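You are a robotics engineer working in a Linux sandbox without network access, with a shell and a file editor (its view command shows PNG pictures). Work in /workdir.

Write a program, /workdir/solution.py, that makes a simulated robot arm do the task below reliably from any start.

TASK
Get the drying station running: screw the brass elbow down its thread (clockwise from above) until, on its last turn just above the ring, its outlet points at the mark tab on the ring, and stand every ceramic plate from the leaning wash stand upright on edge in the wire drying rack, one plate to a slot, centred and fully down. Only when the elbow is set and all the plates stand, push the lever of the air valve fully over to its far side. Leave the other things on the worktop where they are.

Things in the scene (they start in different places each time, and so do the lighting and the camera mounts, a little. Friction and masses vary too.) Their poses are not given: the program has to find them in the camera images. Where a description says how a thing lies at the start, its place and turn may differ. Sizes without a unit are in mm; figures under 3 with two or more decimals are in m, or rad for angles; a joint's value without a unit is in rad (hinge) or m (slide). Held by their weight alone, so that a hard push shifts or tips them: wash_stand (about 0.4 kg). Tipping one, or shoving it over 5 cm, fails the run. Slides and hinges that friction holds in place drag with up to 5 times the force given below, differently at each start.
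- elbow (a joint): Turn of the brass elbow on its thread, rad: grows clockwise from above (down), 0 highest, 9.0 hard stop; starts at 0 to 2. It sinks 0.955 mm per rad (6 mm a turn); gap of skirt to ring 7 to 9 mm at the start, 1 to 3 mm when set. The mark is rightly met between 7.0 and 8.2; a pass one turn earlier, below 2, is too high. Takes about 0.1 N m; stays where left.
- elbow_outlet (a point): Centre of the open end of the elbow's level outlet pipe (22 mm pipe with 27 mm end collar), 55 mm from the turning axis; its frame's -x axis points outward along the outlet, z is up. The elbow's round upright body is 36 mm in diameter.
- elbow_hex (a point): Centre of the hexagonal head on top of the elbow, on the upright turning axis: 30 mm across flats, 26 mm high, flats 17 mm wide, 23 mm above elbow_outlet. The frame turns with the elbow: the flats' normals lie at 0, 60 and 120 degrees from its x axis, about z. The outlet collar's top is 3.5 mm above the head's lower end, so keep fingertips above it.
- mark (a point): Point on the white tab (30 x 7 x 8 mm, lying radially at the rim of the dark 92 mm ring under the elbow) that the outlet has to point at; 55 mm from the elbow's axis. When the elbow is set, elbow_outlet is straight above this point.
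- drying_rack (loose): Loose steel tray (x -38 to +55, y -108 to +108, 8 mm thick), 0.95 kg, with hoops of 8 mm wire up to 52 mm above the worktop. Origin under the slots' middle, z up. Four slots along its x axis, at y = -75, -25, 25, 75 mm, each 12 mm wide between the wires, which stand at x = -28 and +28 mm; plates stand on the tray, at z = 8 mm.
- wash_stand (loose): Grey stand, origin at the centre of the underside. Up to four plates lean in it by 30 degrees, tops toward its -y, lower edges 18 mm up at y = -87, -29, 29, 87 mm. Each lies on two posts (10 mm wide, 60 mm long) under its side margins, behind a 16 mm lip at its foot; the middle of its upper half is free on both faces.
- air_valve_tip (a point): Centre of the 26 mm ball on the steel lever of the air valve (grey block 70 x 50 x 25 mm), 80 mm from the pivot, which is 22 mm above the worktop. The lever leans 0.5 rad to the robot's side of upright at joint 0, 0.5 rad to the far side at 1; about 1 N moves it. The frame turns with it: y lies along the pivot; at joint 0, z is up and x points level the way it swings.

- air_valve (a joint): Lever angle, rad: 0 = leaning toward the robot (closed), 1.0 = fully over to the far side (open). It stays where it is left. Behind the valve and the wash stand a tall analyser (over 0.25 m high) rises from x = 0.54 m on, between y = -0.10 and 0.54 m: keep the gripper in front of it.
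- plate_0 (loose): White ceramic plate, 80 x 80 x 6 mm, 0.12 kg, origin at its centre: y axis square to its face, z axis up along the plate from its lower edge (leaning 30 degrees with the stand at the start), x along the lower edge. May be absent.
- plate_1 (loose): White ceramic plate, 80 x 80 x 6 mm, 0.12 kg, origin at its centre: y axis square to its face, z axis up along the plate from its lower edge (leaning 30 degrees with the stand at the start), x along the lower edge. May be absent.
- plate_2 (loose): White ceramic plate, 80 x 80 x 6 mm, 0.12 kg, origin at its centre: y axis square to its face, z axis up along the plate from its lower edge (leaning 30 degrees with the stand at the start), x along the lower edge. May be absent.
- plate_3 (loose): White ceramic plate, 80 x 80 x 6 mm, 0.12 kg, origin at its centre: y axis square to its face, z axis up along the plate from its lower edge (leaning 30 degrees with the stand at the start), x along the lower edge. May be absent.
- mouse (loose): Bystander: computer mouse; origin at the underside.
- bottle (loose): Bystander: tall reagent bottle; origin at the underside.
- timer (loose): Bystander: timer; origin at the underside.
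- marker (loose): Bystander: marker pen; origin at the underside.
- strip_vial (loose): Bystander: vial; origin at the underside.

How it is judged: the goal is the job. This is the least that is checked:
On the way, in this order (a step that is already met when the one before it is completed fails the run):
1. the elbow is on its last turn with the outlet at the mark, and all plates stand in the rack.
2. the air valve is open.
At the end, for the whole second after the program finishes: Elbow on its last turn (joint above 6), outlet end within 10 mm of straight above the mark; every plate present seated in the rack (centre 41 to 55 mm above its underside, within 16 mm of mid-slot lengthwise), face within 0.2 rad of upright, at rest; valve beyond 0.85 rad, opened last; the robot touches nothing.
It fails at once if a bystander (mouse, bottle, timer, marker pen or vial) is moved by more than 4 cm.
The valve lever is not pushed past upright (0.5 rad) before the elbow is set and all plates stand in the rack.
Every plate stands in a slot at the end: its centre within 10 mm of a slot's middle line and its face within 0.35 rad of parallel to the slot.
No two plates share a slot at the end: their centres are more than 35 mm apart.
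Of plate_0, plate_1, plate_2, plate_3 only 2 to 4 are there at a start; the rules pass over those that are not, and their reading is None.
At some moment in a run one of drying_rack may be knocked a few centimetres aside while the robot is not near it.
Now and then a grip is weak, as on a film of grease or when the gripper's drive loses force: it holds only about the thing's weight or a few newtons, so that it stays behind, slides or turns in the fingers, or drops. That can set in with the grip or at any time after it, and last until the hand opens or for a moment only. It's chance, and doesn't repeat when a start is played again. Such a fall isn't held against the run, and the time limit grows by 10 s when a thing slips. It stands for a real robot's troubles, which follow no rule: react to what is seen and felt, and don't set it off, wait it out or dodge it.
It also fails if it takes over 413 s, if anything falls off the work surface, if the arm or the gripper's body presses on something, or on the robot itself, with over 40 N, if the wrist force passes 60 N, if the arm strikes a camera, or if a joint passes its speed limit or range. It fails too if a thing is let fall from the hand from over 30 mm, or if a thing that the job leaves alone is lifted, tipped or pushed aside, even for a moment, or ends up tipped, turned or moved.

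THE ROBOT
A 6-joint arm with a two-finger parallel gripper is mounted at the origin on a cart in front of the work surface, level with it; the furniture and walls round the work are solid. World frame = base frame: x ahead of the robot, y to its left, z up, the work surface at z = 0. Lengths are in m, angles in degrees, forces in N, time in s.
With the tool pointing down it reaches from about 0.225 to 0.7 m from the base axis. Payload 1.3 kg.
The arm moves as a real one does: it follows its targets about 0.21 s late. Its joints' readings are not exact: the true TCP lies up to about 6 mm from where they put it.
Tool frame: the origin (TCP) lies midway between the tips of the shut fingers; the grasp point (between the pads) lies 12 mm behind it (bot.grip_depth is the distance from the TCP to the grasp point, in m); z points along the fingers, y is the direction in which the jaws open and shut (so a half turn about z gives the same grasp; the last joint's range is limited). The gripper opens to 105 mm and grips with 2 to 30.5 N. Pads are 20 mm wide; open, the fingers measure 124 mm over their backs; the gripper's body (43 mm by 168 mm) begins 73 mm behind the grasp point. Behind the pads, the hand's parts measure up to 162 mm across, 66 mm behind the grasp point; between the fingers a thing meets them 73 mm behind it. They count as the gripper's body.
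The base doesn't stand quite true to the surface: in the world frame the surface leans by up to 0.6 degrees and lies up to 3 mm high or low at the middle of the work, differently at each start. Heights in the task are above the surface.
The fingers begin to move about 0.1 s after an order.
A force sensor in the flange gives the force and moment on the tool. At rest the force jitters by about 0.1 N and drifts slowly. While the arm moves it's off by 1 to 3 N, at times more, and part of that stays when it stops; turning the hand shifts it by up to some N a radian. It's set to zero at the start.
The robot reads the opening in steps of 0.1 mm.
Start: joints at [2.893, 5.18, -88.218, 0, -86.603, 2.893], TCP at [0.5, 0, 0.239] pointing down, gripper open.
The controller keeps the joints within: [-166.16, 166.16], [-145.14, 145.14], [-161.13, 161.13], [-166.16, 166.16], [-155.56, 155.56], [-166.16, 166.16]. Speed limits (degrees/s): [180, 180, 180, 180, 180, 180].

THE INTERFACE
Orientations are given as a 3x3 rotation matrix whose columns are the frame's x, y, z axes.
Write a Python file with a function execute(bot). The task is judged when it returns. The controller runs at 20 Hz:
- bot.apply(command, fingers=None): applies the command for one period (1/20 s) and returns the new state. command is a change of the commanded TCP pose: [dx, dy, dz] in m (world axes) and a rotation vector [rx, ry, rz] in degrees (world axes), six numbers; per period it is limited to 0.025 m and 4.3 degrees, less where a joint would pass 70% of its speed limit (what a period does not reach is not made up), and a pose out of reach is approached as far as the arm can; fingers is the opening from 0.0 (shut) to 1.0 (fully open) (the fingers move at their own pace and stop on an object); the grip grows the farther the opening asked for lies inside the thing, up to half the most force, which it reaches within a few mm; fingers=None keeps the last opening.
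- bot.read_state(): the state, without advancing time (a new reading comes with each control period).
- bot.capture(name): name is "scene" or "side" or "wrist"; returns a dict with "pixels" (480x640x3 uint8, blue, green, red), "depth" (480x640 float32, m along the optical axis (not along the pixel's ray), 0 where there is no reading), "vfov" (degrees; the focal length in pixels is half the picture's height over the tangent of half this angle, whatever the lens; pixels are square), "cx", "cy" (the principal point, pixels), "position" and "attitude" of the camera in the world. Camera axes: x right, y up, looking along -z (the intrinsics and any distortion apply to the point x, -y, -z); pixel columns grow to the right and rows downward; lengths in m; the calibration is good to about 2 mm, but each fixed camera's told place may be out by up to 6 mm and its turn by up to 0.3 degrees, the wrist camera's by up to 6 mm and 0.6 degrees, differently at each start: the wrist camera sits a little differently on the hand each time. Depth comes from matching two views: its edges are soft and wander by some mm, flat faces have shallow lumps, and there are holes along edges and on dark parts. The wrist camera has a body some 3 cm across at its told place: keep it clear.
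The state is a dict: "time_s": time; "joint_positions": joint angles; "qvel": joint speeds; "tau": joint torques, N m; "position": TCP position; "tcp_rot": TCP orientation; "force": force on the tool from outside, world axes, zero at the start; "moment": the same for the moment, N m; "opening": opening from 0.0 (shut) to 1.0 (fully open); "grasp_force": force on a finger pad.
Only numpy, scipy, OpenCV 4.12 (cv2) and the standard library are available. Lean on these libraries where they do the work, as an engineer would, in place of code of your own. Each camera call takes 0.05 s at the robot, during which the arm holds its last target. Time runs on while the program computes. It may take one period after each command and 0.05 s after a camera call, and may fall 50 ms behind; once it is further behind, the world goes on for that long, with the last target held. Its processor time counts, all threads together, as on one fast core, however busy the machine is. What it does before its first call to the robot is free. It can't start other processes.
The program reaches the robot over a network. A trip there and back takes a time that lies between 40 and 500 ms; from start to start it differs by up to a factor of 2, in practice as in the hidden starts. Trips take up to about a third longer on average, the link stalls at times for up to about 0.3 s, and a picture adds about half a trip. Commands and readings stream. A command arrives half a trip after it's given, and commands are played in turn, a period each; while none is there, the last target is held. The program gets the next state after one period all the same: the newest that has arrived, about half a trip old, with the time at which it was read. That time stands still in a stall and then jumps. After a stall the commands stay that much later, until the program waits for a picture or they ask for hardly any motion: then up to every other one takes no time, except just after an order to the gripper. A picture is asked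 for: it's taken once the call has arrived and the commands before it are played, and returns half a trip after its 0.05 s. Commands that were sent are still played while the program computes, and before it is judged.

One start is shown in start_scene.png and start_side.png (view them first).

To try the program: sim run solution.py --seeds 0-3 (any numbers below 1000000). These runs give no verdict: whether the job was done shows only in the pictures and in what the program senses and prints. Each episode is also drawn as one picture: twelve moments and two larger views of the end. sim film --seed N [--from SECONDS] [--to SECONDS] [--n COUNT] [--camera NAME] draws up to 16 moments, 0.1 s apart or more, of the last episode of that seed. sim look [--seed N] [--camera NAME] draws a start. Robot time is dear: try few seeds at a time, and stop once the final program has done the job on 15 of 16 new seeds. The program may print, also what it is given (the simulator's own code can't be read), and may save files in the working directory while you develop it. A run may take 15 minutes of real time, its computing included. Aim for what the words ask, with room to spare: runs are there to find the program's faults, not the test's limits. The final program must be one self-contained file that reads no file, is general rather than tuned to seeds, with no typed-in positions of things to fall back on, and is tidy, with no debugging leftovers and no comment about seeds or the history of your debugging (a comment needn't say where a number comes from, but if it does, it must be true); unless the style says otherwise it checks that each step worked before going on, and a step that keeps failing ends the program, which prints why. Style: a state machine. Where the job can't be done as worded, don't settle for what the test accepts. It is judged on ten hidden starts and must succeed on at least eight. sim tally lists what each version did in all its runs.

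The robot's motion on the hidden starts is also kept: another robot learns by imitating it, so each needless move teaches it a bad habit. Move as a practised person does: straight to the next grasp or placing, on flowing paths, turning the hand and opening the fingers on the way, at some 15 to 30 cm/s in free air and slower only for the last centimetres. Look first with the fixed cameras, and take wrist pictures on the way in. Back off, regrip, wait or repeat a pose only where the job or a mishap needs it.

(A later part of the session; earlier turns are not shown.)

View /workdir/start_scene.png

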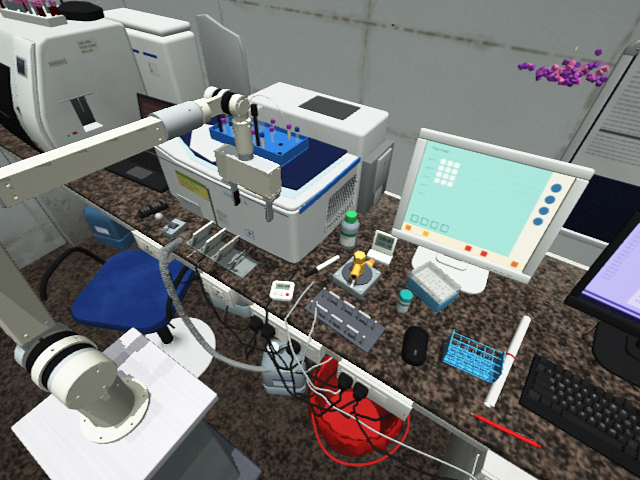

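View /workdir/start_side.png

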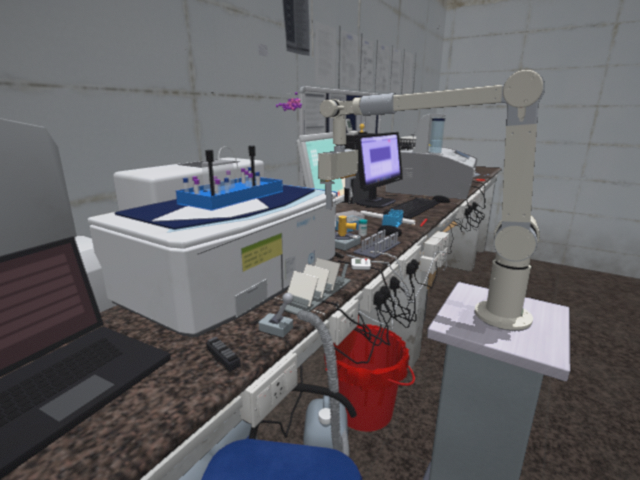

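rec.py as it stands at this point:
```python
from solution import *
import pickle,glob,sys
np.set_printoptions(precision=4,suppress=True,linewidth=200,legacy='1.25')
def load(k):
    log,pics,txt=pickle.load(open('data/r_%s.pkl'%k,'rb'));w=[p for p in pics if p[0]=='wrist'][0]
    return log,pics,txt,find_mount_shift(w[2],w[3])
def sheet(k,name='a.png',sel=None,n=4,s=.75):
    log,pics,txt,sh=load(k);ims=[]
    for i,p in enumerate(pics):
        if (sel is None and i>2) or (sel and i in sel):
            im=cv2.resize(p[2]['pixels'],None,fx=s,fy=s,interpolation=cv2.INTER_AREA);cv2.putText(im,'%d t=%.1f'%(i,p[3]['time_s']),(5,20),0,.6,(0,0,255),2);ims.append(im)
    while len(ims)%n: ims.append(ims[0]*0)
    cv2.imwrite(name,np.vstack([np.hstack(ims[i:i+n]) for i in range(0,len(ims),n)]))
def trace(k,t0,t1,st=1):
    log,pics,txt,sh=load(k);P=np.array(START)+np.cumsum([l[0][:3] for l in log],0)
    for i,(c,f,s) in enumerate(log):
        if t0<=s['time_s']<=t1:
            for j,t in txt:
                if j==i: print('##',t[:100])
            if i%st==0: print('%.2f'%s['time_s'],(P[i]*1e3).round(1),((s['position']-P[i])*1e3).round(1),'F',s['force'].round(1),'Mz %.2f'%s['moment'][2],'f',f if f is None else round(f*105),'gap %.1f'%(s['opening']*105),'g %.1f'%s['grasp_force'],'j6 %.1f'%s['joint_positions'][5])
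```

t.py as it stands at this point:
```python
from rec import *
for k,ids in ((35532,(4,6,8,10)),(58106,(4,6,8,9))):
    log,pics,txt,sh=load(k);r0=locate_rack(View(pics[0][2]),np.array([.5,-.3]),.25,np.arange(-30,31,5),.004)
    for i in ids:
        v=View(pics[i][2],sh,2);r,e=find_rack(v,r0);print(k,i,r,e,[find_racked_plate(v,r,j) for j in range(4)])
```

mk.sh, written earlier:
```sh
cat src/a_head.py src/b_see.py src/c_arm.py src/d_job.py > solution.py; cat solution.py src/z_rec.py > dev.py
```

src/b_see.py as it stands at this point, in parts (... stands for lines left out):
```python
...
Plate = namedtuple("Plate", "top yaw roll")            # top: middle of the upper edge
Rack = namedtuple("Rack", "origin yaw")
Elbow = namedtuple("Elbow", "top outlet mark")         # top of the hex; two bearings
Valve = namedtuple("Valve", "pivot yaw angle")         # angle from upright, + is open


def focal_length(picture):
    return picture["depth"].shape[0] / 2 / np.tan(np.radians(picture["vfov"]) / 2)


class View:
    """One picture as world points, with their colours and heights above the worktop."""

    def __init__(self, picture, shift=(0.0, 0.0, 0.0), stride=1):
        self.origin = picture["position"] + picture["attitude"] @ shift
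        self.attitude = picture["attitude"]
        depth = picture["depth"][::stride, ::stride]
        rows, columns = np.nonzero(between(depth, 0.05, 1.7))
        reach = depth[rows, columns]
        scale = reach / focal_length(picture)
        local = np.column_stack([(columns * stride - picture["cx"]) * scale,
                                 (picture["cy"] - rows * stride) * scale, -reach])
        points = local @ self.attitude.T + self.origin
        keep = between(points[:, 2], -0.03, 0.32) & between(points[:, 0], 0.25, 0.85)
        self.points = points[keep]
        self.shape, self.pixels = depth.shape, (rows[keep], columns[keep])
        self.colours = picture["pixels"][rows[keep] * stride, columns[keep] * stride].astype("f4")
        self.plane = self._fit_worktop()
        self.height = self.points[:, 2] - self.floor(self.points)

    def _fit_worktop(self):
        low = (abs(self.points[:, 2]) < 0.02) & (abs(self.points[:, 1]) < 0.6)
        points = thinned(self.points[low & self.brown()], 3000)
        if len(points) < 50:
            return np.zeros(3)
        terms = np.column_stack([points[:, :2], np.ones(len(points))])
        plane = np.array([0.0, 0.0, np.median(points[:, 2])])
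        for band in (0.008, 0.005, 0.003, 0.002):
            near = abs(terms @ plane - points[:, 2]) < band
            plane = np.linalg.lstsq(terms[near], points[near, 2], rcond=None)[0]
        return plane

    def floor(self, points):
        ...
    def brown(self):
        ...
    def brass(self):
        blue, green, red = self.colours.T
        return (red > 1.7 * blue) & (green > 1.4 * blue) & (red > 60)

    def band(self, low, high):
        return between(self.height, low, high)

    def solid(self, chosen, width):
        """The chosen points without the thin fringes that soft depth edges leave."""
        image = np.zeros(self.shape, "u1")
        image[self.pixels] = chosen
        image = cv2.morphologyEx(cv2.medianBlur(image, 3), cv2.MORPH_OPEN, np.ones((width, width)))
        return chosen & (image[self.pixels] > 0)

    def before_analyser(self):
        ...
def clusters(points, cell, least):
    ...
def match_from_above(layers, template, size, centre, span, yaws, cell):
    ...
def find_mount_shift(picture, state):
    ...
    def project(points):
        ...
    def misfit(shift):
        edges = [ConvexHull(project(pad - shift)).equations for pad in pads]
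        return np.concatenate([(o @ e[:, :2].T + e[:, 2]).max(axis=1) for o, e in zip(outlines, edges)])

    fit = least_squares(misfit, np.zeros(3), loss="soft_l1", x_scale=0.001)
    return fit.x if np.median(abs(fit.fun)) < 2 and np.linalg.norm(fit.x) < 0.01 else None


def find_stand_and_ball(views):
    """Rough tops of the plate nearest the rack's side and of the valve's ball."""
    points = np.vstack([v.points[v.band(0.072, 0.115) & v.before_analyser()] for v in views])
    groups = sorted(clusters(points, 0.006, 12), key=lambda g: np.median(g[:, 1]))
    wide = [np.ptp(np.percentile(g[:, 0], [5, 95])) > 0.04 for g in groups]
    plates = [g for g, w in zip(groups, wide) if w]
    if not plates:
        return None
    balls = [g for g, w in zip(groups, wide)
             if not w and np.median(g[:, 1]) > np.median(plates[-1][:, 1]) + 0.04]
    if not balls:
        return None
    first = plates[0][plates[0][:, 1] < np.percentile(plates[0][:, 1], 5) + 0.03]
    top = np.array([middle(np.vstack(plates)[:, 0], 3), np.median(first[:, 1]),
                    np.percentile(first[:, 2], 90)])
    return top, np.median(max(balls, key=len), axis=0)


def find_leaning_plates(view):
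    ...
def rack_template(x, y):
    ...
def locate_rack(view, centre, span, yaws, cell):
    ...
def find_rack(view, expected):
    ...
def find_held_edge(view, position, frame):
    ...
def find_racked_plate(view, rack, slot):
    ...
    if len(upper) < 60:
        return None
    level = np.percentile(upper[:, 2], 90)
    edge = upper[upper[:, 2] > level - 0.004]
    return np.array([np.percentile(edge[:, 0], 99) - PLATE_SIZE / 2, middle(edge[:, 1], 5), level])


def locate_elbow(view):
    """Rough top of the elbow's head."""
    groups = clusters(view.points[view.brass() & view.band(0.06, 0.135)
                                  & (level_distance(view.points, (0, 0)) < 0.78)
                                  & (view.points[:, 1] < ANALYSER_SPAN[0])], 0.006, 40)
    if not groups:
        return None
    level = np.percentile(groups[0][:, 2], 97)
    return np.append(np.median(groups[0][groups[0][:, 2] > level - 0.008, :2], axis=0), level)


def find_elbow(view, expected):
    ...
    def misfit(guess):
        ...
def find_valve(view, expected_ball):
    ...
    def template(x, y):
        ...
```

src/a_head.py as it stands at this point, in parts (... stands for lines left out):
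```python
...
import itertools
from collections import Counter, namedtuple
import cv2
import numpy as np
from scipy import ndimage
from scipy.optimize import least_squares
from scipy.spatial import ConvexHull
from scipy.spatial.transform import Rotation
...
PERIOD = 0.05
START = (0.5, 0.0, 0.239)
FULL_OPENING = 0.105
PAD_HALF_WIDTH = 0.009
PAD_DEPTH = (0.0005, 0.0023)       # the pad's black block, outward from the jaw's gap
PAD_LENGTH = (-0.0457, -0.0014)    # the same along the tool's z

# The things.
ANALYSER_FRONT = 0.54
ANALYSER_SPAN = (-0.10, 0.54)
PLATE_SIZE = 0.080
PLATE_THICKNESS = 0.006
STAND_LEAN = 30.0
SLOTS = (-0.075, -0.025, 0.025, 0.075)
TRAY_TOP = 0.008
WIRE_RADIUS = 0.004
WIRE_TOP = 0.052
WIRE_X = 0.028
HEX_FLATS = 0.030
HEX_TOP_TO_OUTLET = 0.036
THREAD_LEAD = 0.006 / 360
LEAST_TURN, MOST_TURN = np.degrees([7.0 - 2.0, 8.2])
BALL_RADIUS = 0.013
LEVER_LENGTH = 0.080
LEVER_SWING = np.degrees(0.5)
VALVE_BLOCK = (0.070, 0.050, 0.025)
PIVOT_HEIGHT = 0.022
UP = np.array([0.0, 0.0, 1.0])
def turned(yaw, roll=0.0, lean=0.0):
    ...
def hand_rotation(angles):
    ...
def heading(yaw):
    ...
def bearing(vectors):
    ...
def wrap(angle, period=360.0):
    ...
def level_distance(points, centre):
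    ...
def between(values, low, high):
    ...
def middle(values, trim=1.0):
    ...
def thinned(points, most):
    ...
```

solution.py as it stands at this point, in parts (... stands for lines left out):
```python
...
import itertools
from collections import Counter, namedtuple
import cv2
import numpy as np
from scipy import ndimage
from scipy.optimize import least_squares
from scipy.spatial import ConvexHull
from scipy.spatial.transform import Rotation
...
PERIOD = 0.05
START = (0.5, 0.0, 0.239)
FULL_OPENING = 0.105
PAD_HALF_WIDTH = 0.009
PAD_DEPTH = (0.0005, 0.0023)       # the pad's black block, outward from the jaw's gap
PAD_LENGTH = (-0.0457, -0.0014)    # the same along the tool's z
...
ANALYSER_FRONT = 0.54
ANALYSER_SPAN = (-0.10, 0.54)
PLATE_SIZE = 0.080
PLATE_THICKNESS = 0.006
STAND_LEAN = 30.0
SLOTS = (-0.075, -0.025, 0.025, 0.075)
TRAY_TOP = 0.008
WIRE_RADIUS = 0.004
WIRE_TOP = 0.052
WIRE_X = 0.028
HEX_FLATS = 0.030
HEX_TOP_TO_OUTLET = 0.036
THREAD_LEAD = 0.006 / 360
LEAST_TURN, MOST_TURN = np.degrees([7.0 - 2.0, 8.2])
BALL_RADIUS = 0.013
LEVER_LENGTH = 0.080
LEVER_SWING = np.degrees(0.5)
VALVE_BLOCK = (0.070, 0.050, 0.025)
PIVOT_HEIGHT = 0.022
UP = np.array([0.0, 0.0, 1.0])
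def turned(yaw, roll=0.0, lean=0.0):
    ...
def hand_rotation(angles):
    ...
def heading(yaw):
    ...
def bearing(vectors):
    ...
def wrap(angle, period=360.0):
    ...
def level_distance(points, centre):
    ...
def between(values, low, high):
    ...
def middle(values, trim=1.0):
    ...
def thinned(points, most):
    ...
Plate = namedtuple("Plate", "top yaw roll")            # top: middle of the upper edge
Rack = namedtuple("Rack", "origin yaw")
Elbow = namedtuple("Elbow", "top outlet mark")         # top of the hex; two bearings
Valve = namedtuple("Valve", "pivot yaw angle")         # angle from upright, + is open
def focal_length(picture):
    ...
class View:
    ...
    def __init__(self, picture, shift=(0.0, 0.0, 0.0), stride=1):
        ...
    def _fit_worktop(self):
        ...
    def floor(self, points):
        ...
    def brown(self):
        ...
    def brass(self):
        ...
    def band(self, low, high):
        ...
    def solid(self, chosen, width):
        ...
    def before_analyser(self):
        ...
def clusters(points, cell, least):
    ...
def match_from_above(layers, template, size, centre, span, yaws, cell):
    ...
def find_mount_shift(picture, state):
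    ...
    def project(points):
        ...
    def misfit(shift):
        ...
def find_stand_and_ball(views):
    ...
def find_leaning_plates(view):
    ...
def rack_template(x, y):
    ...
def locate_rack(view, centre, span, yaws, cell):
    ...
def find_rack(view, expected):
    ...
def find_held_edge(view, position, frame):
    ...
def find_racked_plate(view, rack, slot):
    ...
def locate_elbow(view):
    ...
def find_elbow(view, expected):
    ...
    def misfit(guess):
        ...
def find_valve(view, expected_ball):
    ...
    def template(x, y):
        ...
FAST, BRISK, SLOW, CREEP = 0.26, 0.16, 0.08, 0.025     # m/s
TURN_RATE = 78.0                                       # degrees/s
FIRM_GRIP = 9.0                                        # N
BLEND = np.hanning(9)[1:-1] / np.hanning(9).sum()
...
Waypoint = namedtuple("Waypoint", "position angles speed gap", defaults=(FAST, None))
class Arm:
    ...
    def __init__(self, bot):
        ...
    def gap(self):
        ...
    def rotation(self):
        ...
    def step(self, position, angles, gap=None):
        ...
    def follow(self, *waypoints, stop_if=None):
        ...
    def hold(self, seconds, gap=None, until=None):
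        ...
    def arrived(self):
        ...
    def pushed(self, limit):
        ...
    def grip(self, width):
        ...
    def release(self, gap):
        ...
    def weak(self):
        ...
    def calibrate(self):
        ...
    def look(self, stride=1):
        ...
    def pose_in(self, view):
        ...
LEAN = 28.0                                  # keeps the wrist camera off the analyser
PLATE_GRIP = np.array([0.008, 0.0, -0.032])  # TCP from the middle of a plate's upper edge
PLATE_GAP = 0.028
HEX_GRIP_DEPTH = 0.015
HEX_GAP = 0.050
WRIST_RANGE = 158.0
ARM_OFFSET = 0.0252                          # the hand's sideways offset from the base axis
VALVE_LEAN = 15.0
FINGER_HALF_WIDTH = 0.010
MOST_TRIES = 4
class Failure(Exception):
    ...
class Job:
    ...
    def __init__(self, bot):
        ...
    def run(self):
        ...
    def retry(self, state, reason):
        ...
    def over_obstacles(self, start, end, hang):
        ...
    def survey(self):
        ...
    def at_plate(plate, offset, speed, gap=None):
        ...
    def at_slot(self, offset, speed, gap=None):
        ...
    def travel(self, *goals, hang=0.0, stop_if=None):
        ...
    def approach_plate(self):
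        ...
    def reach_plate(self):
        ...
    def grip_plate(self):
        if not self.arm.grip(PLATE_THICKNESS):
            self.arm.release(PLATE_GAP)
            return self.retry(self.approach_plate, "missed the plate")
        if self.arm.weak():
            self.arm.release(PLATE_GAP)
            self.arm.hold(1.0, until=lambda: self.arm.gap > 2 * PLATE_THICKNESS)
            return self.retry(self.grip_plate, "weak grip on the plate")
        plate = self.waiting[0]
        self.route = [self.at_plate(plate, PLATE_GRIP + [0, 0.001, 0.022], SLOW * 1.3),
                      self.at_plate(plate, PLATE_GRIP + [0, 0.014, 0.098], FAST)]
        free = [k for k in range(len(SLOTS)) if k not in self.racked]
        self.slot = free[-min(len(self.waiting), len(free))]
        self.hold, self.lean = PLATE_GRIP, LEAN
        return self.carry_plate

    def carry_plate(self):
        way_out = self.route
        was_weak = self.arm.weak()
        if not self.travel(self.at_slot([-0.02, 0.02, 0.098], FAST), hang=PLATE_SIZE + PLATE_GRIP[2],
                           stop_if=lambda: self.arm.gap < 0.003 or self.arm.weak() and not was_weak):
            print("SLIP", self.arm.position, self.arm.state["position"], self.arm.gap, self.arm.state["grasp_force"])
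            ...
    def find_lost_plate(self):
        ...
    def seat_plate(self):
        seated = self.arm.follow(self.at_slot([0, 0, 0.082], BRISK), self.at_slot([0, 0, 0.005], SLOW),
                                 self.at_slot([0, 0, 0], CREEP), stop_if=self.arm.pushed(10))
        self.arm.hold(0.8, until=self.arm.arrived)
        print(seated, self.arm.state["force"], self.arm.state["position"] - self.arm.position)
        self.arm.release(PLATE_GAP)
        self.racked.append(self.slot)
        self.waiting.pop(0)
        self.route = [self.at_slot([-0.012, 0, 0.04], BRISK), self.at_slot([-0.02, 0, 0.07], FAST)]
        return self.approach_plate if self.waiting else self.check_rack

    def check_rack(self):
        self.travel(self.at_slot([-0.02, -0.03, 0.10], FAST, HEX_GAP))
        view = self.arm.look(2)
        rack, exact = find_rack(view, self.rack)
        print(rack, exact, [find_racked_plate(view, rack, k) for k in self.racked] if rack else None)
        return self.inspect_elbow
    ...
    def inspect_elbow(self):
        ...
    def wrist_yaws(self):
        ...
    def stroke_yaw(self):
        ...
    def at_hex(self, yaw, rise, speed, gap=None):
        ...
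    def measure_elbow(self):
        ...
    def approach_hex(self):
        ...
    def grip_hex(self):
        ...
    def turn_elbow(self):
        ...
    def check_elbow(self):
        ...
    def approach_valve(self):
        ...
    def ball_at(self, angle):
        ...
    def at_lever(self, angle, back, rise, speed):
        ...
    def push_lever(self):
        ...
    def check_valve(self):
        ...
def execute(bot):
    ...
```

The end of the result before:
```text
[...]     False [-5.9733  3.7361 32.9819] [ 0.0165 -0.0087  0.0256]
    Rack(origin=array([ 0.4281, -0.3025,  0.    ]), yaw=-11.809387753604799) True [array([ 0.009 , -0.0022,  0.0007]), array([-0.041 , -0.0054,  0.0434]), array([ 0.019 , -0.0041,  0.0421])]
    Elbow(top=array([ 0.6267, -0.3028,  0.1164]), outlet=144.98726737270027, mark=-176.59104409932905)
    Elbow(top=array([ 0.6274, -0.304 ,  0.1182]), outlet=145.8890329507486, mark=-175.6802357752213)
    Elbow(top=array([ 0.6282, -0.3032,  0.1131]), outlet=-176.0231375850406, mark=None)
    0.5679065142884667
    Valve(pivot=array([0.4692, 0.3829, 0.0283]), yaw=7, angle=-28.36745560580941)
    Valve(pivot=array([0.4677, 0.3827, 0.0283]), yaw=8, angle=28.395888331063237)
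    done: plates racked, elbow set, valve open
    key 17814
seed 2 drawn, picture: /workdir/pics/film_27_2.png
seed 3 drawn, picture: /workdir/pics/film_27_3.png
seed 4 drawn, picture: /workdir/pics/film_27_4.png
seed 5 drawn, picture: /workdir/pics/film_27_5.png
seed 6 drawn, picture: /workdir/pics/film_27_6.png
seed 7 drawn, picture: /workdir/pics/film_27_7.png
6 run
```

```bash
cd /workdir; python3 -c "
from rec import *
sheet(17814,'a.png',range(3,11));sheet(32421,'b.png',range(3,8));sheet(51553,'c.png',range(3,7))
cv2.imwrite('b.png',np.vstack([cv2.imread('b.png'),cv2.imread('c.png')]));trace(17814,15.5,19.5,2)"
```

View /workdir/a.png

View /workdir/b.png

```text
15.51 [ 465.6 -265.2  153.4] [ 2.4 94.1 -0.7] F [-1.9  0.4  0.2] Mz -0.00 f None gap 5.9 g 15.2 j6 -23.6
15.62 [ 465.4 -269.3  153.4] [ 1.6 72.4 -0.6] F [-2.4 -0.6 -1.4] Mz 0.02 f None gap 5.9 g 15.2 j6 -24.8
## Rack(origin=array([ 0.427 , -0.3081,  0.0003]), yaw=-11.63869748368414) True (array([-0.0085,  0.   
##   16.0 s  seat_plate
16.12 [ 465.2 -269.6  153.2] [ 0.1  2.8 -0.6] F [-1.4  0.4  0. ] Mz 0.01 f None gap 5.9 g 15.2 j6 -27.6
16.22 [ 462.  -271.6  151.2] [3.4 3.5 1.5] F [-1.4  0.4 -0.7] Mz 0.03 f None gap 5.9 g 15.2 j6 -27.7
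16.31 [ 453.4 -277.   145.8] [12.   8.4  7. ] F [-1.1  0.4 -0.6] Mz 0.00 f None gap 5.9 g 15.2 j6 -27.7
16.42 [ 444.5 -282.6  138.3] [20.7 13.2 14.5] F [-1.   0.3 -0.4] Mz 0.02 f None gap 5.9 g 15.2 j6 -27.8
16.52 [ 440.7 -285.   130.5] [23.6 13.4 22.5] F [-0.8  0.5 -0. ] Mz 0.02 f None gap 5.9 g 15.3 j6 -28.3
16.62 [ 440.3 -285.3  122.5] [19.6 10.1 26.9] F [-0.5 -0.6 -0.1] Mz -0.01 f None gap 5.9 g 15.3 j6 -29.4
16.72 [ 440.3 -285.3  114.5] [11.6  6.2 27.1] F [-0.8  0.   0.1] Mz 0.03 f None gap 5.9 g 15.2 j6 -30.9
16.81 [ 440.3 -285.3  106.5] [ 5.8  3.1 28.8] F [-0.2 -0.5  0. ] Mz -0.02 f None gap 5.9 g 15.2 j6 -32.1
16.92 [ 440.3 -285.3   98.5] [ 2.5  0.9 31.1] F [-1.8 -0.3 -0.2] Mz -0.00 f None gap 5.9 g 15.3 j6 -33.2
17.02 [ 440.3 -285.3   90.5] [ 1.7 -0.1 33.4] F [-1.1 -0.8  0.5] Mz -0.01 f None gap 5.9 g 15.2 j6 -33.9
17.12 [ 440.3 -285.3   82.5] [ 1.  -0.2 32.7] F [-1.5 -0.3 -0.1] Mz 0.01 f None gap 5.9 g 15.2 j6 -34.5
17.22 [ 440.3 -285.3   74.5] [ 0.6 -0.  31.7] F [-0.3 -0.6  0.8] Mz -0.01 f None gap 5.9 g 15.2 j6 -35.0
17.32 [ 440.3 -285.3   66.8] [ 1.5 -0.5 32.5] F [-5.1  2.8 15.1] Mz 0.25 f None gap 5.9 g 15.3 j6 -35.5
17.42 [ 440.3 -285.3   66.8] [ 5.3 -3.3 32.3] F [-9.3  4.3 27. ] Mz 0.32 f None gap 5.9 g 15.3 j6 -36.0
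17.51 [ 440.3 -285.3   66.8] [ 8.4 -5.9 31.1] F [-10.    5.1  31.4] Mz 0.35 f None gap 6.0 g 15.3 j6 -36.5
17.60 [ 440.3 -285.3   66.8] [10.7 -7.9 28. ] F [-9.5  4.5 32.3] Mz 0.28 f None gap 5.9 g 15.3 j6 -37.0
17.71 [ 440.3 -285.3   66.8] [12.1 -9.3 25.1] F [-8.9  3.1 31.8] Mz 0.20 f None gap 5.9 g 15.3 j6 -37.4
17.82 [ 440.3 -285.3   66.8] [ 12.7 -10.   23.9] F [-9.1  3.6 31.9] Mz 0.18 f None gap 5.9 g 15.3 j6 -37.5
17.92 [ 440.3 -285.3   66.8] [ 12.9 -10.2  23.3] F [-9.1  4.2 32.2] Mz 0.19 f None gap 5.9 g 15.3 j6 -37.6
18.00 [ 440.3 -285.3   66.8] [ 12.9 -10.2  23. ] F [-9.1  3.7 32.8] Mz 0.18 f None gap 5.9 g 15.3 j6 -37.6
18.11 [ 440.3 -285.3   66.8] [ 12.9 -10.2  22.8] F [-9.4  3.5 32.7] Mz 0.18 f None gap 5.9 g 15.3 j6 -37.6
## False [-9.3546  3.5339 32.7352] [ 0.0129 -0.0102  0.0228]
18.22 [ 440.3 -285.3   66.8] [ 12.9 -10.2  22.7] F [-8.6  2.9 31.9] Mz 0.16 f 28 gap 5.9 g 15.3 j6 -37.6
18.31 [ 440.3 -285.3   66.8] [ 13.  -10.3  22.7] F [-8.2  2.9 32.2] Mz 0.17 f 28 gap 5.9 g 15.3 j6 -37.6
##   18.4 s  approach_plate
18.41 [ 440.2 -285.3   67.1] [ 12.9 -10.1  22. ] F [ 2.3 -3.5 11.6] Mz -0.08 f None gap 6.2 g 0.1 j6 -37.6
18.51 [ 438.6 -284.9   71. ] [ 4.2 -2.5 -0.3] F [-1.3 -0.   0.5] Mz 0.01 f None gap 21.2 g 0.0 j6 -37.7
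18.61 [ 434.2 -284.    82.1] [  5.8  -1.3 -16.5] F [-0.9 -0.8  0.7] Mz -0.01 f None gap 27.2 g 0.1 j6 -37.7
18.69 [ 428.2 -282.4   99.3] [ 11.7  -2.7 -33.9] F [-1.4 -0.6  1.3] Mz -0.00 f None gap 27.9 g 0.0 j6 -37.7
18.82 [ 423.7 -275.8  116.7] [ 14.7  -8.3 -51.3] F [-0.4 -0.5  1.1] Mz -0.01 f None gap 28.0 g 0.0 j6 -37.6
18.92 [ 422.9 -258.2  126.2] [ 12.7 -25.1 -54.5] F [-1.6 -0.2  0.5] Mz 0.00 f 44 gap 28.0 g 0.1 j6 -37.3
19.01 [ 424.8 -233.4  129. ] [  7.5 -49.2 -45.2] F [-1.  -0.5 -0. ] Mz 0.01 f 44 gap 28.0 g 0.0 j6 -36.8
19.11 [ 426.9 -207.5  130.8] [  1.5 -71.8 -31.4] F [ 0.3 -0.8  0.6] Mz -0.01 f 44 gap 28.0 g 0.0 j6 -36.1
19.22 [ 429.1 -181.7  132.5] [ -3.9 -88.1 -18.8] F [ 0.  -1.7  0.7] Mz -0.02 f 44 gap 35.7 g 0.0 j6 -34.9
19.30 [ 431.3 -155.8  134.3] [  -6.7 -100.1  -13.6] F [-0.8 -1.5  0.8] Mz -0.02 f 44 gap 42.6 g 0.0 j6 -33.8
19.42 [ 433.5 -130.   136.1] [  -7.8 -100.3  -10. ] F [-1.9 -1.7  0.5] Mz -0.03 f 44 gap 43.8 g 0.0 j6 -31.8
```

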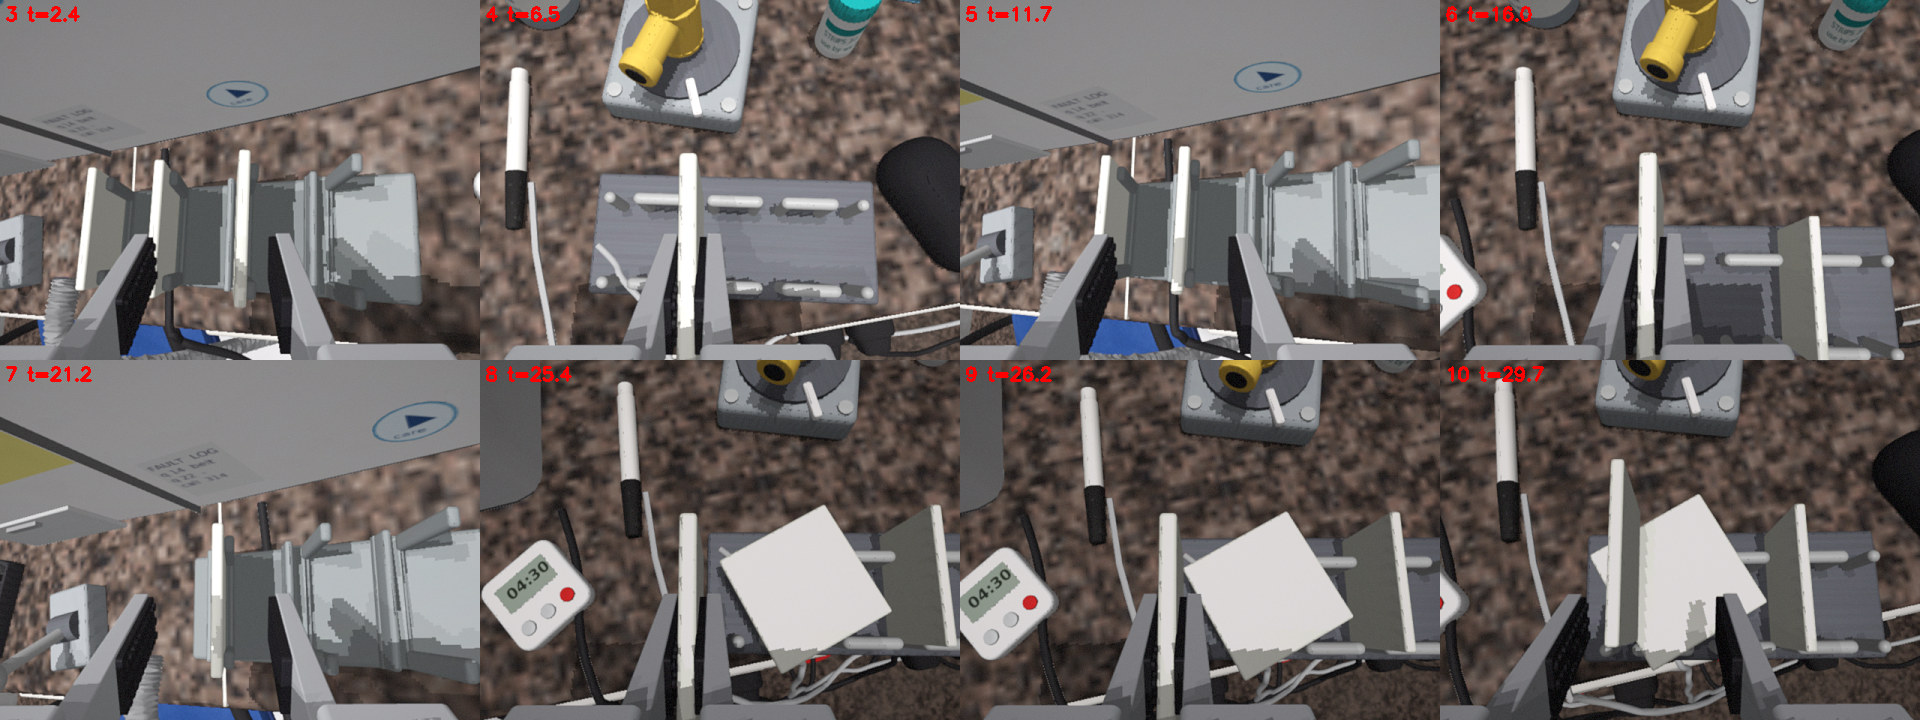

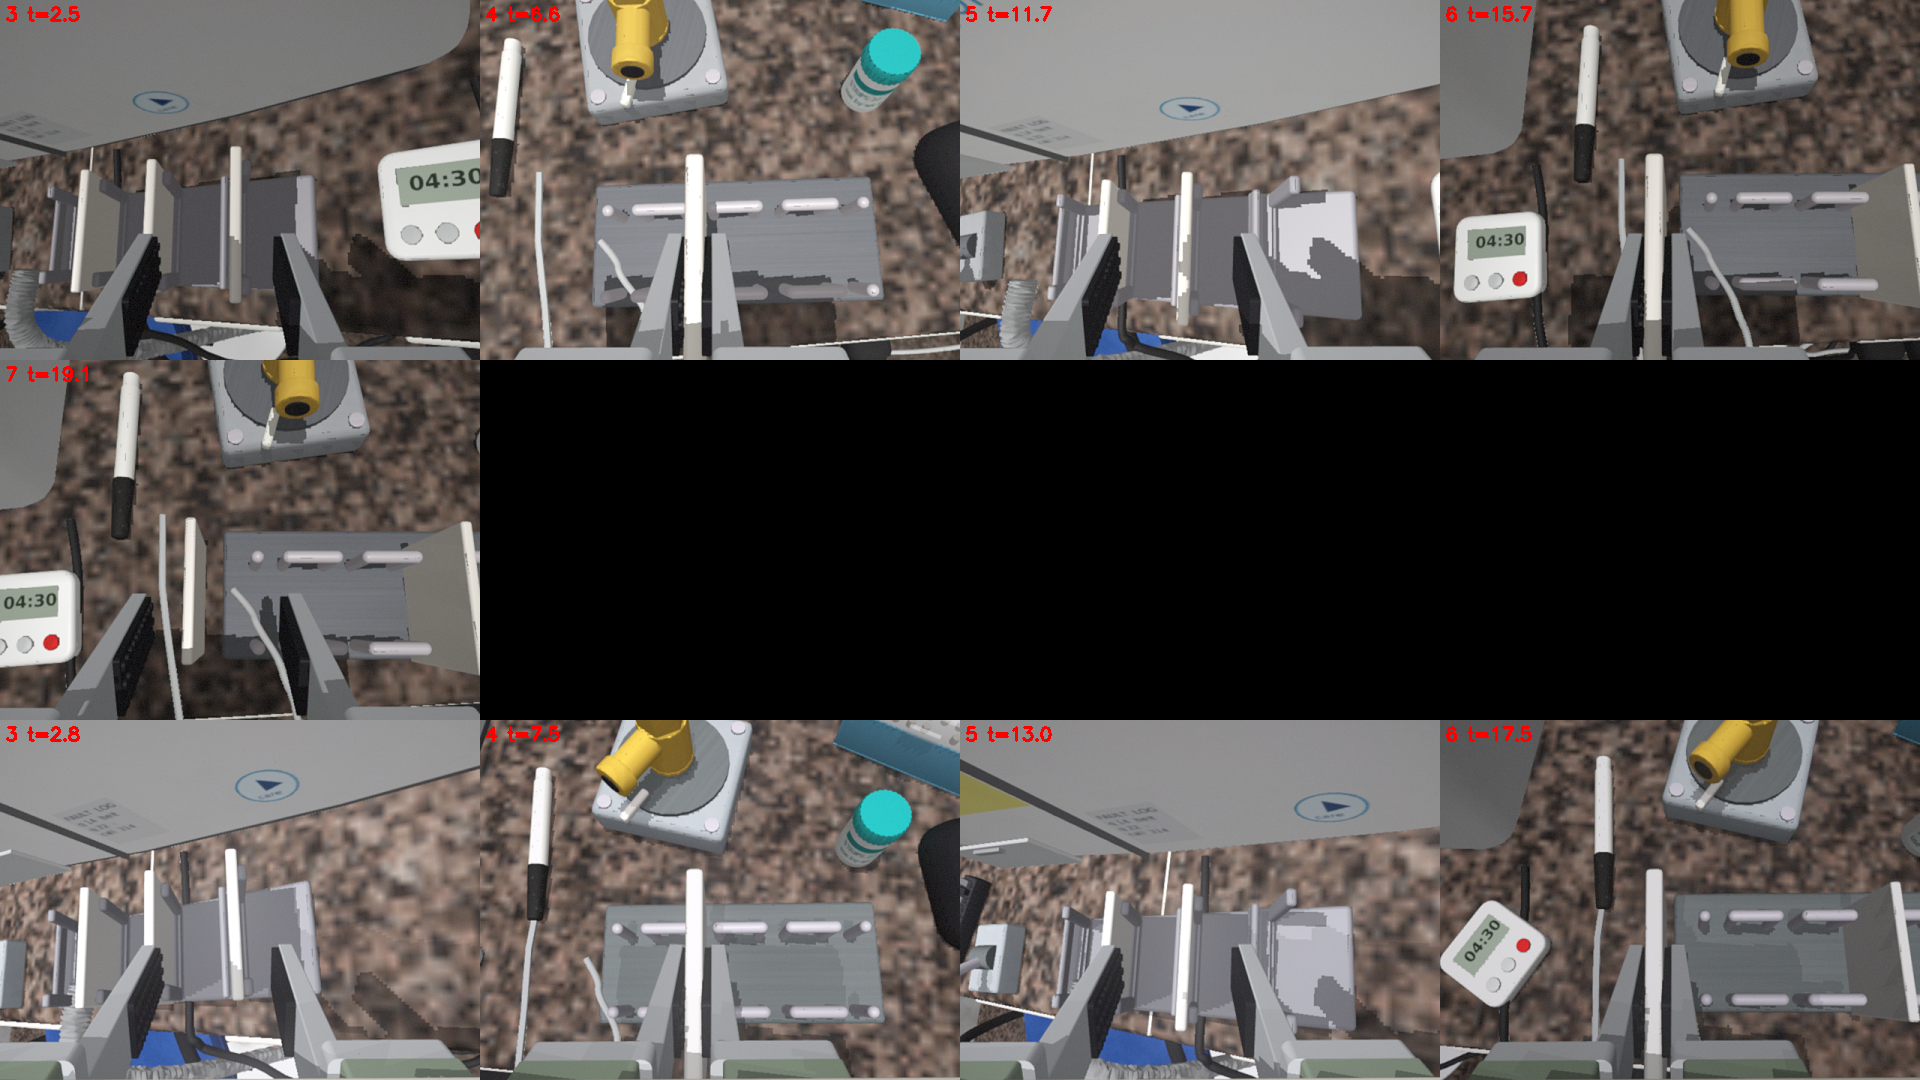

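```bash
cd /workdir; python3 - <<'E'
s=open('src/b_see.py').read()
a=s.index("class View");b=s.index("    def _fit_worktop")
s=s[:a]+'''class View:
    """One picture as world points, with their colours and heights above the worktop."""

    def __init__(self, picture, shift=(0.0, 0.0, 0.0), stride=1):
        self.origin = picture["position"] + picture["attitude"] @ shift
        self.attitude = picture["attitude"]
        self.focal = focal_length(picture) / stride
        self.centre = np.array([picture["cx"], picture["cy"]]) / stride
        self.depth = np.ascontiguousarray(cv2.medianBlur(picture["depth"], 3)[::stride, ::stride])
        rows, columns = np.nonzero(between(self.depth, 0.05, 1.7))
        rays = np.column_stack([columns - self.centre[0], self.centre[1] - rows, np.full(len(rows), -self.focal)])
        points = (rays * self.depth[rows, columns, None] / self.focal) @ self.attitude.T + self.origin
        keep = between(points[:, 2], -0.03, 0.32) & between(points[:, 0], 0.25, 0.85)
        self.points, self.pixels = points[keep], (rows[keep], columns[keep])
        self.colours = picture["pixels"][::stride, ::stride][self.pixels].astype("f4")
        self.plane = self._fit_worktop()
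        self.height = self.points[:, 2] - self.floor(self.points)

'''+s[b:]
s=s.replace("np.zeros(self.shape,","np.zeros(self.depth.shape,")
s=s.replace('''    def solid(self''','''    def facing(self):
        """Points on a surface turned to the camera, not smeared down a step in depth."""
        step = cv2.morphologyEx(self.depth, cv2.MORPH_GRADIENT, np.ones((3, 3)))
        return (step * self.focal < 9 * self.depth)[self.pixels]

    def seen_through(self, points):
        """Height of what the camera sees on its way through each point; NaN if nothing."""
        local = (points - self.origin) @ self.attitude
        columns, rows = (self.centre + self.focal * local[:, :2] * [-1, 1] / local[:, 2:]).T
        image = np.full(self.depth.shape, np.nan)
        image[self.pixels] = self.height
        return ndimage.map_coordinates(image, [rows, columns], order=0, cval=np.nan)

    def solid(self''')
a=s.index("def find_stand_and_ball");b=s.index("def locate_elbow")
s=s[:a]+'''def locate_plates_and_ball(views):
    """Rough tops of the first plate in the wash stand and of the valve's ball (or None)."""
    points = np.vstack([v.points[v.band(0.072, 0.115) & v.before_analyser()] for v in views])
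    plates, others = [], []
    for group in sorted(clusters(points, 0.006, 12), key=lambda g: np.median(g[:, 1])):
        (plates if np.ptp(np.percentile(group[:, 0], [5, 95])) > 0.04 else others).append(group)
    if not plates:
        return None, None
    first = plates[0][plates[0][:, 1] < np.percentile(plates[0][:, 1], 5) + 0.03]
    top = np.array([middle(np.vstack(plates)[:, 0], 3), np.median(first[:, 1]), np.percentile(first[:, 2], 90)])
    balls = [g for g in others if np.median(g[:, 1]) > np.median(plates[-1][:, 1]) + 0.04]
    return top, np.median(max(balls, key=len), axis=0) if balls else None


def find_leaning_plates(view):
    """The plates in the wash stand by rising y, each with how much of its upper edge shows."""
    plates = []
    tops = view.points[view.band(0.079, 0.098) & view.before_analyser() & view.facing()]
    for edge in clusters(tops, 0.002, 60):
        spread, axes = np.linalg.eigh(np.cov(edge[:, :2].T))
        yaw = wrap(bearing(axes[:, 1]), 180)
        frame = turned(yaw, STAND_LEAN)
        local = edge @ frame
        length = np.ptp(local[:, 0])
        if abs(yaw) < 40 and spread[0] < 0.003 ** 2 and between(length, 0.014, 0.095):
            top = [middle(local[:, 0], 0.5), middle(local[:, 1], 4), np.percentile(local[:, 2], 80)]
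            plates.append((Plate(frame @ top, yaw, STAND_LEAN), length))
    return sorted(plates, key=lambda found: found[0].top[1])


def rack_template(x, y):
    """Rewards for wire, tray and worktop points."""
    tray = between(x, -0.038, 0.055) & (abs(y) < 0.108)
    rows = (abs(abs(x) - WIRE_X) < 0.007) & (abs(y) < 0.091)
    gaps = abs(abs(abs(y) - 0.05) - 0.025) < 0.005
    return 3.0 * (rows & ~gaps) - 1.0 * (tray & ~rows), 1.0 * tray, -2.0 * tray


def locate_rack(view, centre, span, yaws, cell):
    grey = ~view.brown()
    layers = [view.points[grey & view.band(0.026, 0.058)], view.points[grey & view.band(0.002, 0.016)],
              view.points[~grey & view.band(-0.01, 0.005)]]
    xy, yaw, score = match_from_above(layers, rack_template, 0.125, centre, span, yaws, cell)
    return Rack(np.append(xy, view.floor(xy)), yaw) if score > 0.004 else None


def find_rack(view, expected, filled):
    """The rack, even if knocked aside, and whether an open slot pinned it down exactly."""
    rack = locate_rack(view, expected.origin, 0.07, expected.yaw + np.arange(-16, 17, 4), 0.003)
    if rack is None:
        return None, False
    origin, yaw = rack
    tops = view.points[view.band(WIRE_TOP - 0.005, WIRE_TOP + 0.004) & view.facing()]
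    for reach in (0.010, 0.006):
        x, y, _ = ((tops - origin) @ turned(yaw)).T
        off = x - np.sign(x) * WIRE_X
        wire = (abs(off) < reach) & (abs(y) < 0.092)
        if wire.sum() < 100:
            return None, False
        slope, shift = np.polyfit(y[wire], off[wire], 1)
        origin, yaw = origin + heading(yaw) * shift, yaw - np.degrees(slope)

    # Along each row of wires, a slot begins and ends where the camera's view drops into it.
    along = np.arange(-0.1, 0.1, 0.0005)
    open_slots = np.delete(SLOTS, filled)
    shifts = {-1: [], 1: []}
    for row in (-WIRE_X, WIRE_X):
        line = np.column_stack([np.full_like(along, row), along, np.full_like(along, 0.045)])
        seen = view.seen_through(line @ turned(yaw).T + origin)
        usable = np.isfinite(seen) & ~ndimage.binary_dilation(seen > WIRE_TOP + 0.005, iterations=7)
        y, wire = along[usable], (seen[usable] > 0.041).astype(int)
        for k in np.flatnonzero(np.diff(wire).astype(bool) & (np.diff(y) < 0.003)):
            side = wire[k + 1] - wire[k]
            shifts[side] += [s for s in y[k:k + 2].mean() - open_slots - side * SLOT_WIDTH / 2 if abs(s) < 0.011]
    ends = [np.median(found) for found in shifts.values() if found]
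    if ends:
        origin = origin + heading(yaw + 90) * np.mean(ends)
    return Rack(np.append(origin[:2], view.floor(origin)), yaw), len(ends) == 2 and np.ptp(ends) < 0.006


def find_held_edge(view, position, frame):
    """Middle of a held plate's upper edge in `frame` about the TCP, and the edge's slope."""
    local = (view.points[view.facing()] - position) @ frame
    x, _, z = local[(abs(local[:, 1]) < 0.002) & between(local[:, 0], 0.006, 0.07)
                    & between(local[:, 2], -0.03, 0.06)].T
    if len(x) < 40:
        return None
    line = np.array([0.0, np.median(z)])
    for reach in (0.008, 0.003, 0.0015, 0.0015):
        on = abs(np.polyval(line, x) - z) < reach
        if on.sum() < 20:
            return None
        line = np.polyfit(x[on], z[on], 1)
    end = np.percentile(x[on], 99.5) + EDGE_BLUR
    slope = np.degrees(np.arctan(line[0]))
    return np.array([end, 0, np.polyval(line, end)]) - turned(0, 0, slope)[:, 0] * PLATE_SIZE / 2, slope


def find_racked_plate(view, rack, slot):
    """Middle of the upper edge of the plate in a slot, relative to where it belongs."""
    home = [0, SLOTS[slot], TRAY_TOP + PLATE_SIZE]
    local = (view.points[view.band(0.07, 0.135) & view.facing()] - rack.origin) @ turned(rack.yaw) - home
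    upper = local[(abs(local[:, 0]) < 0.07) & (abs(local[:, 1]) < 0.016)]
    if len(upper) < 30:
        return None
    level = np.percentile(upper[:, 2], 80)
    edge = upper[upper[:, 2] > level - 0.004]
    return np.array([np.percentile(edge[:, 0], 99.5) + EDGE_BLUR - PLATE_SIZE / 2, middle(edge[:, 1], 5), level])


'''+s[b:]
open('src/b_see.py','w').write(s)
s=open('src/a_head.py').read()
s=s.replace("TRAY_TOP =","SLOT_WIDTH = 0.012\nTRAY_TOP =").replace("\n# The things.","EDGE_BLUR = 0.0015                 # how much of an edge the depth picture rounds off\n\n# The things.")
open('src/a_head.py','w').write(s)
E
sh mk.sh; cat > t.py <<'E'
from rec import *
import re
np.set_printoptions(precision=1)
for f in sorted(glob.glob('data/p0*')):
    d=pickle.load(open(f,'rb'));r=locate_rack(View(d['scene']),np.array([.5,-.3]),.25,np.arange(-30,31,5),.004);print(f,r.origin*1e3,r.yaw,[x*1e3 for x in locate_plates_and_ball([View(d['scene']),View(d['side'])])])
for f in sorted(glob.glob('data/r_*')):
    k=f[7:-4];log,pics,txt,sh=load(k);r0=locate_rack(View(pics[0][2]),np.array([.5,-.3]),.25,np.arange(-30,31,5),.004)
    for i,p in enumerate(pics):
        st=[t for j,t in txt if j<p[1] and re.search(' s  ',t)]
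        if not st: continue
        st=st[-1].split()[-1]
        if st in('carry_plate','check_rack'):
            v=View(p[2],sh,2);r,e=find_rack(v,r0,[]);fl=[j for j in range(4) if r and (q:=find_racked_plate(v,r,j)) is not None and abs(q[2])<.02];r,e=find_rack(v,r0,fl);r0=r or r0
            print(k,i,st,r and (r.origin*1e3,round(r.yaw,1)),e,[(j,find_racked_plate(v,r,j)*1e3) for j in fl])
        if st=='approach_plate': print(k,i,'        ',[(q.top*1e3,round(q.yaw,1),round(l*1e3)) for q,l in find_leaning_plates(View(p[2],sh))])
E
python3 t.py
```

```text
data/p0_15421.pkl [ 492.  -328.    -4.2] -5 [array([459.7, 119.5,  78.4]), array([413.7, 448.1,  94.3])]
data/p0_17814.pkl [ 472.  -308.    -0.6] -10 [array([475.3,  87.6,  87.5]), array([426.9, 386.1,  98.6])]
data/p0_19580.pkl [ 468.  -328.    -3.8] -5 [array([484.6,  29.2,  78.4]), array([430.8, 400.9,  90.7])]
data/p0_23331.pkl [ 496.  -300.     0.3] 5 [array([473.9,  18. ,  84.2]), array([431.1, 381.4,  95.1])]
data/p0_27571.pkl [ 508.  -404.     5.7] -15 [array([483.8,  68.5,  86.8]), array([434.2, 383.2, 104.4])]
data/p0_29338.pkl [ 476.  -264.    -2.4] -5 [array([481.2, 166.2,  80.7]), array([432.3, 397.7,  98.2])]
data/p0_32421.pkl [ 480.  -308.    -3.6] -5 [array([467.9,  27.7,  79. ]), array([432. , 378.1,  88.5])]
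data/p0_35532.pkl [ 488.  -296.     3.6] -10 [array([467.9,  37.2,  80.9]), array([418.1, 363.6,  97.2])]
data/p0_37225.pkl [ 468.  -352.     3.5] 5 [array([472.4,  36.7,  73.9]), array([419.7, 374.4,  85.3])]
data/p0_37384.pkl [ 476.  -316.     1.6] 0 [array([478.4,  57.8,  80.6]), array([441.6, 409.3,  92.5])]
data/p0_42442.pkl [ 492.  -296.    -3.1] 10 [array([475. ,  88.2,  79.7]), array([413.6, 455.6,  99.3])]
data/p0_44428.pkl [ 492.  -276.     7.3] -15 [array([479.7,  81.7,  85.6]), array([438.1, 377.3, 101.6])]
data/p0_46425.pkl [ 484.  -280.    -3.2] -5 [array([467.2,  26.9,  79.1]), array([415.6, 389.1,  89.8])]
data/p0_51553.pkl [ 492.  -328.     4.8] 5 [array([465.5, 109.3,  82.1]), array([410.4, 437.3,  92.7])]
data/p0_58106.pkl [ 460. -256.    3.] 0 [array([453.4, 135.2,  85.7]), array([417.7, 447.1,  98.2])]
data/p0_58923.pkl [ 488.  -260.     5.8] 5 [array([462. ,  16.6,  84.9]), array([434.1, 419.5, 100.3])]
17814 3          [(array([467.7,  75. ,  88.7]), -2.3, 78), (array([485.1, 132. ,  87.9]), -1.7, 49), (array([472.5, 190.6,  87.1]), -2.7, 77)]
17814 4 carry_plate (array([ 467.9, -315.8,   -0.6]), -11.6) True []
17814 5          [(array([470.5, 130.5,  89.2]), -1.8, 77), (array([488.3, 187.6,  88.4]), -1.9, 46)]
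17814 6 carry_plate (array([ 427.8, -303.1,    0.3]), -11.6) True [(1, array([10.6, -1.8,  0.3]))]
17814 7          [(array([473.1, 186.3,  90.3]), -1.5, 76)]
17814 8 carry_plate (array([ 428.9, -302.5,    0.7]), -11.5) False [(1, array([ 9.6, -2.3,  0.1]))]
17814 9 carry_plate (array([ 428.4, -305.2,    0.8]), -12.1) False [(1, array([9.7, 0.9, 0.1]))]
17814 10 check_rack (array([ 427.8, -303. ,   -0. ]), -11.9) True [(1, array([10.1, -1.3,  0.4]))]
29338 3          [(array([474.3, 148.5,  89.2]), -0.9, 77), (array([490.3, 205.6,  88.4]), -0.2, 49)]
29338 4 carry_plate (array([ 470.8, -276.6,    0.8]), -4.9) True []
29338 5          [(array([476. , 204. ,  89.2]), -1.1, 78), (array([437.1, 373.7,  98.2]), 12.7, 21)]
29338 6 carry_plate (array([ 471. , -276.3,    1.4]), -5.1) True [(2, array([-0.6, -0.8, -0.5]))]
29338 7 check_rack (array([ 470.9, -275.8,    0.7]), -5.0) True [(2, array([-0.6, -1.7,  0. ])), (3, array([-0.7, -3.2, -0.4]))]
32421 3          [(array([463. ,  22.4,  84. ]), -0.8, 76), (array([481.7,  79.2,  83.3]), -0.3, 41), (array([464.5, 137.1,  82.7]), -0.1, 76)]
32421 4 carry_plate (array([ 470.2, -314.3,   -2.2]), -3.1) True []
32421 5          [(array([464.4,  78.6,  84.4]), -1.1, 78), (array([488.7, 135.2,  83.7]), -2.3, 30)]
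32421 6 carry_plate (array([ 471.5, -314.1,   -1.6]), -3.2) True [(1, array([-0.5,  0.5, -0.8]))]
32421 7 check_rack (array([ 471.7, -314.6,   -1.5]), -2.9) True [(1, array([-0.8,  1.3, -0.6]))]
35532 3          [(array([472.8,  25.7,  91.3]), 3.9, 77), (array([482.1,  83.9,  90.9]), 4.6, 51), (array([464.3, 140.3,  90.6]), 4.3, 79), (array([459.5, 198.1,  90.5]), 4.0, 75)]
35532 4 carry_plate (array([ 483.3, -301.5,    3.5]), -7.3) True []
35532 5          [(array([469.1,  81.8,  91.2]), 4.4, 77), (array([465.3, 139. ,  90.6]), 3.2, 75), (array([459.6, 196.6,  90.3]), 3.5, 77)]
35532 6 carry_plate (array([ 483.5, -301. ,    3.5]), -7.2) True [(0, array([ 0.1, -0.5, -0.4]))]
35532 7          [(array([483.5,  82. ,  92.1]), 3.8, 51), (array([466.4, 138. ,  91.7]), 4.9, 76), (array([461.7, 195.2,  91.2]), 3.9, 76)]
35532 8 carry_plate (array([ 484.3, -301.9,    3.8]), -7.0) True [(0, array([-0.1,  2. , -8.8]))]
35532 9          [(array([465.9, 137.3,  91.7]), 4.4, 77), (array([462.7, 194.4,  91.3]), 4.1, 77)]
35532 10 carry_plate (array([ 484.5, -301.1,    3.9]), -7.1) True [(0, array([  1.2,   1. , -14.7])), (2, array([-1.4, -0.7,  0. ]))]
35532 11          [(array([462.2, 192. ,  92.3]), 4.5, 78), (array([422.8, 349.3,  99.1]), 34.0, 21)]
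42442 3          [(array([474.3,  80.9,  87.6]), 1.5, 78), (array([490.5, 139. ,  87. ]), 2.2, 41), (array([471. , 196.4,  86.7]), 1.1, 77), (array([469.4, 254.8,  86.6]), 1.9, 78)]
42442 4 carry_plate (array([ 482.5, -301.8,   -2.3]), 7.7) True []
42442 5          [(array([473.5, 136.6,  88.3]), 1.3, 78), (array([497. , 194.4,  87.5]), 4.1, 26), (array([470.6, 251.7,  87.1]), 0.6, 79)]
42442 6 carry_plate (array([ 482.6, -302. ,   -1.5]), 7.8) True [(0, array([-1.1, -0. , -2.6]))]
42442 7          [(array([472.3, 193.6,  90.6]), 0.8, 78), (array([471.5, 250.8,  90.3]), 0.6, 76)]
42442 8 carry_plate (array([ 517.8, -310.5,   -2.2]), 7.1) True [(0, array([-5.5, -5.5, -0.2])), (2, array([-4.5,  5.5,  0.3]))]
42442 9          [(array([471.8, 249.9,  90.4]), 1.2, 76), (array([422.5, 442.8,  93.8]), 34.5, 17)]
42442 10          [(array([472.4, 248.8,  90.4]), 0.7, 76)]
42442 11 carry_plate (array([ 518.6, -310.8,   -1. ]), 7.0) True [(1, array([ 0.5, -0.2, -1.1])), (2, array([-6. ,  7. ,  0.1]))]
42442 12 check_rack (array([ 518.5, -310.8,   -1.4]), 7.0) False [(0, array([-4.2, -4.7, -2.6])), (1, array([-0.2,  0. , -0.1])), (2, array([-5.6,  6.2,  0.2])), (3, array([-0.4, -2.9,  0.2]))]
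51553 3          [(array([469.5,  99.5,  91.6]), 3.3, 77), (array([483. , 157.6,  90.4]), 4.1, 42), (array([461.9, 214.2,  89.3]), 3.4, 77)]
51553 4 carry_plate (array([ 486.6, -334.4,    6.3]), 5.2) True []
51553 5          [(array([467.5, 155.4,  91.2]), 3.5, 77), (array([485.7, 214. ,  89.9]), 2.8, 30)]
51553 6 carry_plate (array([ 487.7, -333.5,    7.3]), 5.1) True [(1, array([ 0.8,  0.2, -0.3]))]
51553 7 check_rack (array([ 487.1, -332.9,    6.7]), 5.1) True [(1, array([-0.8, -0.2, -0. ])), (3, array([-0.9, -2.8, -0.9]))]
58106 3          [(array([455.3, 123.1,  89.6]), -0.4, 78), (array([468.4, 180.1,  88.4]), 0.1, 48), (array([454.2, 295.9,  87.1]), -0.3, 76)]
58106 4 carry_plate (array([ 451.6, -263.9,    4. ]), -0.6) True []
58106 5          [(array([455.2, 176.9,  89.2]), 0.0, 77), (array([454.6, 292. ,  87.6]), 0.8, 76)]
58106 6 carry_plate (array([ 452. , -263.6,    4.5]), -0.6) True [(1, array([-1.5, -0.1, -0.1]))]
58106 7          [(array([455.9, 287.9,  90.2]), 0.5, 76), (array([424.5, 431.3,  97.1]), 20.6, 20)]
58106 8 carry_plate (array([ 452.1, -263.9,    4.6]), -1.0) True [(1, array([-0.5,  0.5, -0.1])), (2, array([-0.7,  0. , -0.3]))]
58106 9 check_rack (array([ 452.4, -265.8,    4.6]), -0.7) True [(1, array([ 0.6,  0.3, -0.2])), (2, array([-1.1, -0.4, -0.4])), (3, array([-1.7, -2.1, -0.8]))]
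58923 3          [(array([453.8,   3. ,  91.5]), -5.2, 77), (array([475. ,  58.4,  90.3]), -4.7, 44), (array([464.4, 117.5,  89.7]), -5.6, 76)]
58923 4 carry_plate (array([ 477.6, -268.2,    5.1]), 5.9) True []
58923 5          [(array([460.2,  58.4,  91.4]), -4.7, 78), (array([482.6, 113.9,  90.2]), -4.8, 39)]
58923 6 carry_plate (array([ 478.6, -240.4,    5.1]), 5.5) True [(1, array([ 0.2,  8.8, -0.3]))]
58923 7          [(array([466.2, 114.1,  92. ]), -4.2, 78)]
58923 8 carry_plate (array([ 479.7, -240.4,    6. ]), 5.0) True [(1, array([ 0.7, 10.1, -0.8])), (2, array([ 0.4,  1.2, -0.6]))]
58923 9 check_rack (array([ 479.2, -240.6,    5.6]), 5.2) True [(1, array([ 0.1,  9.9, -0.4])), (2, array([ 0.8,  1.1, -0.4])), (3, array([-0.5, -1.6, -0.4]))]
```

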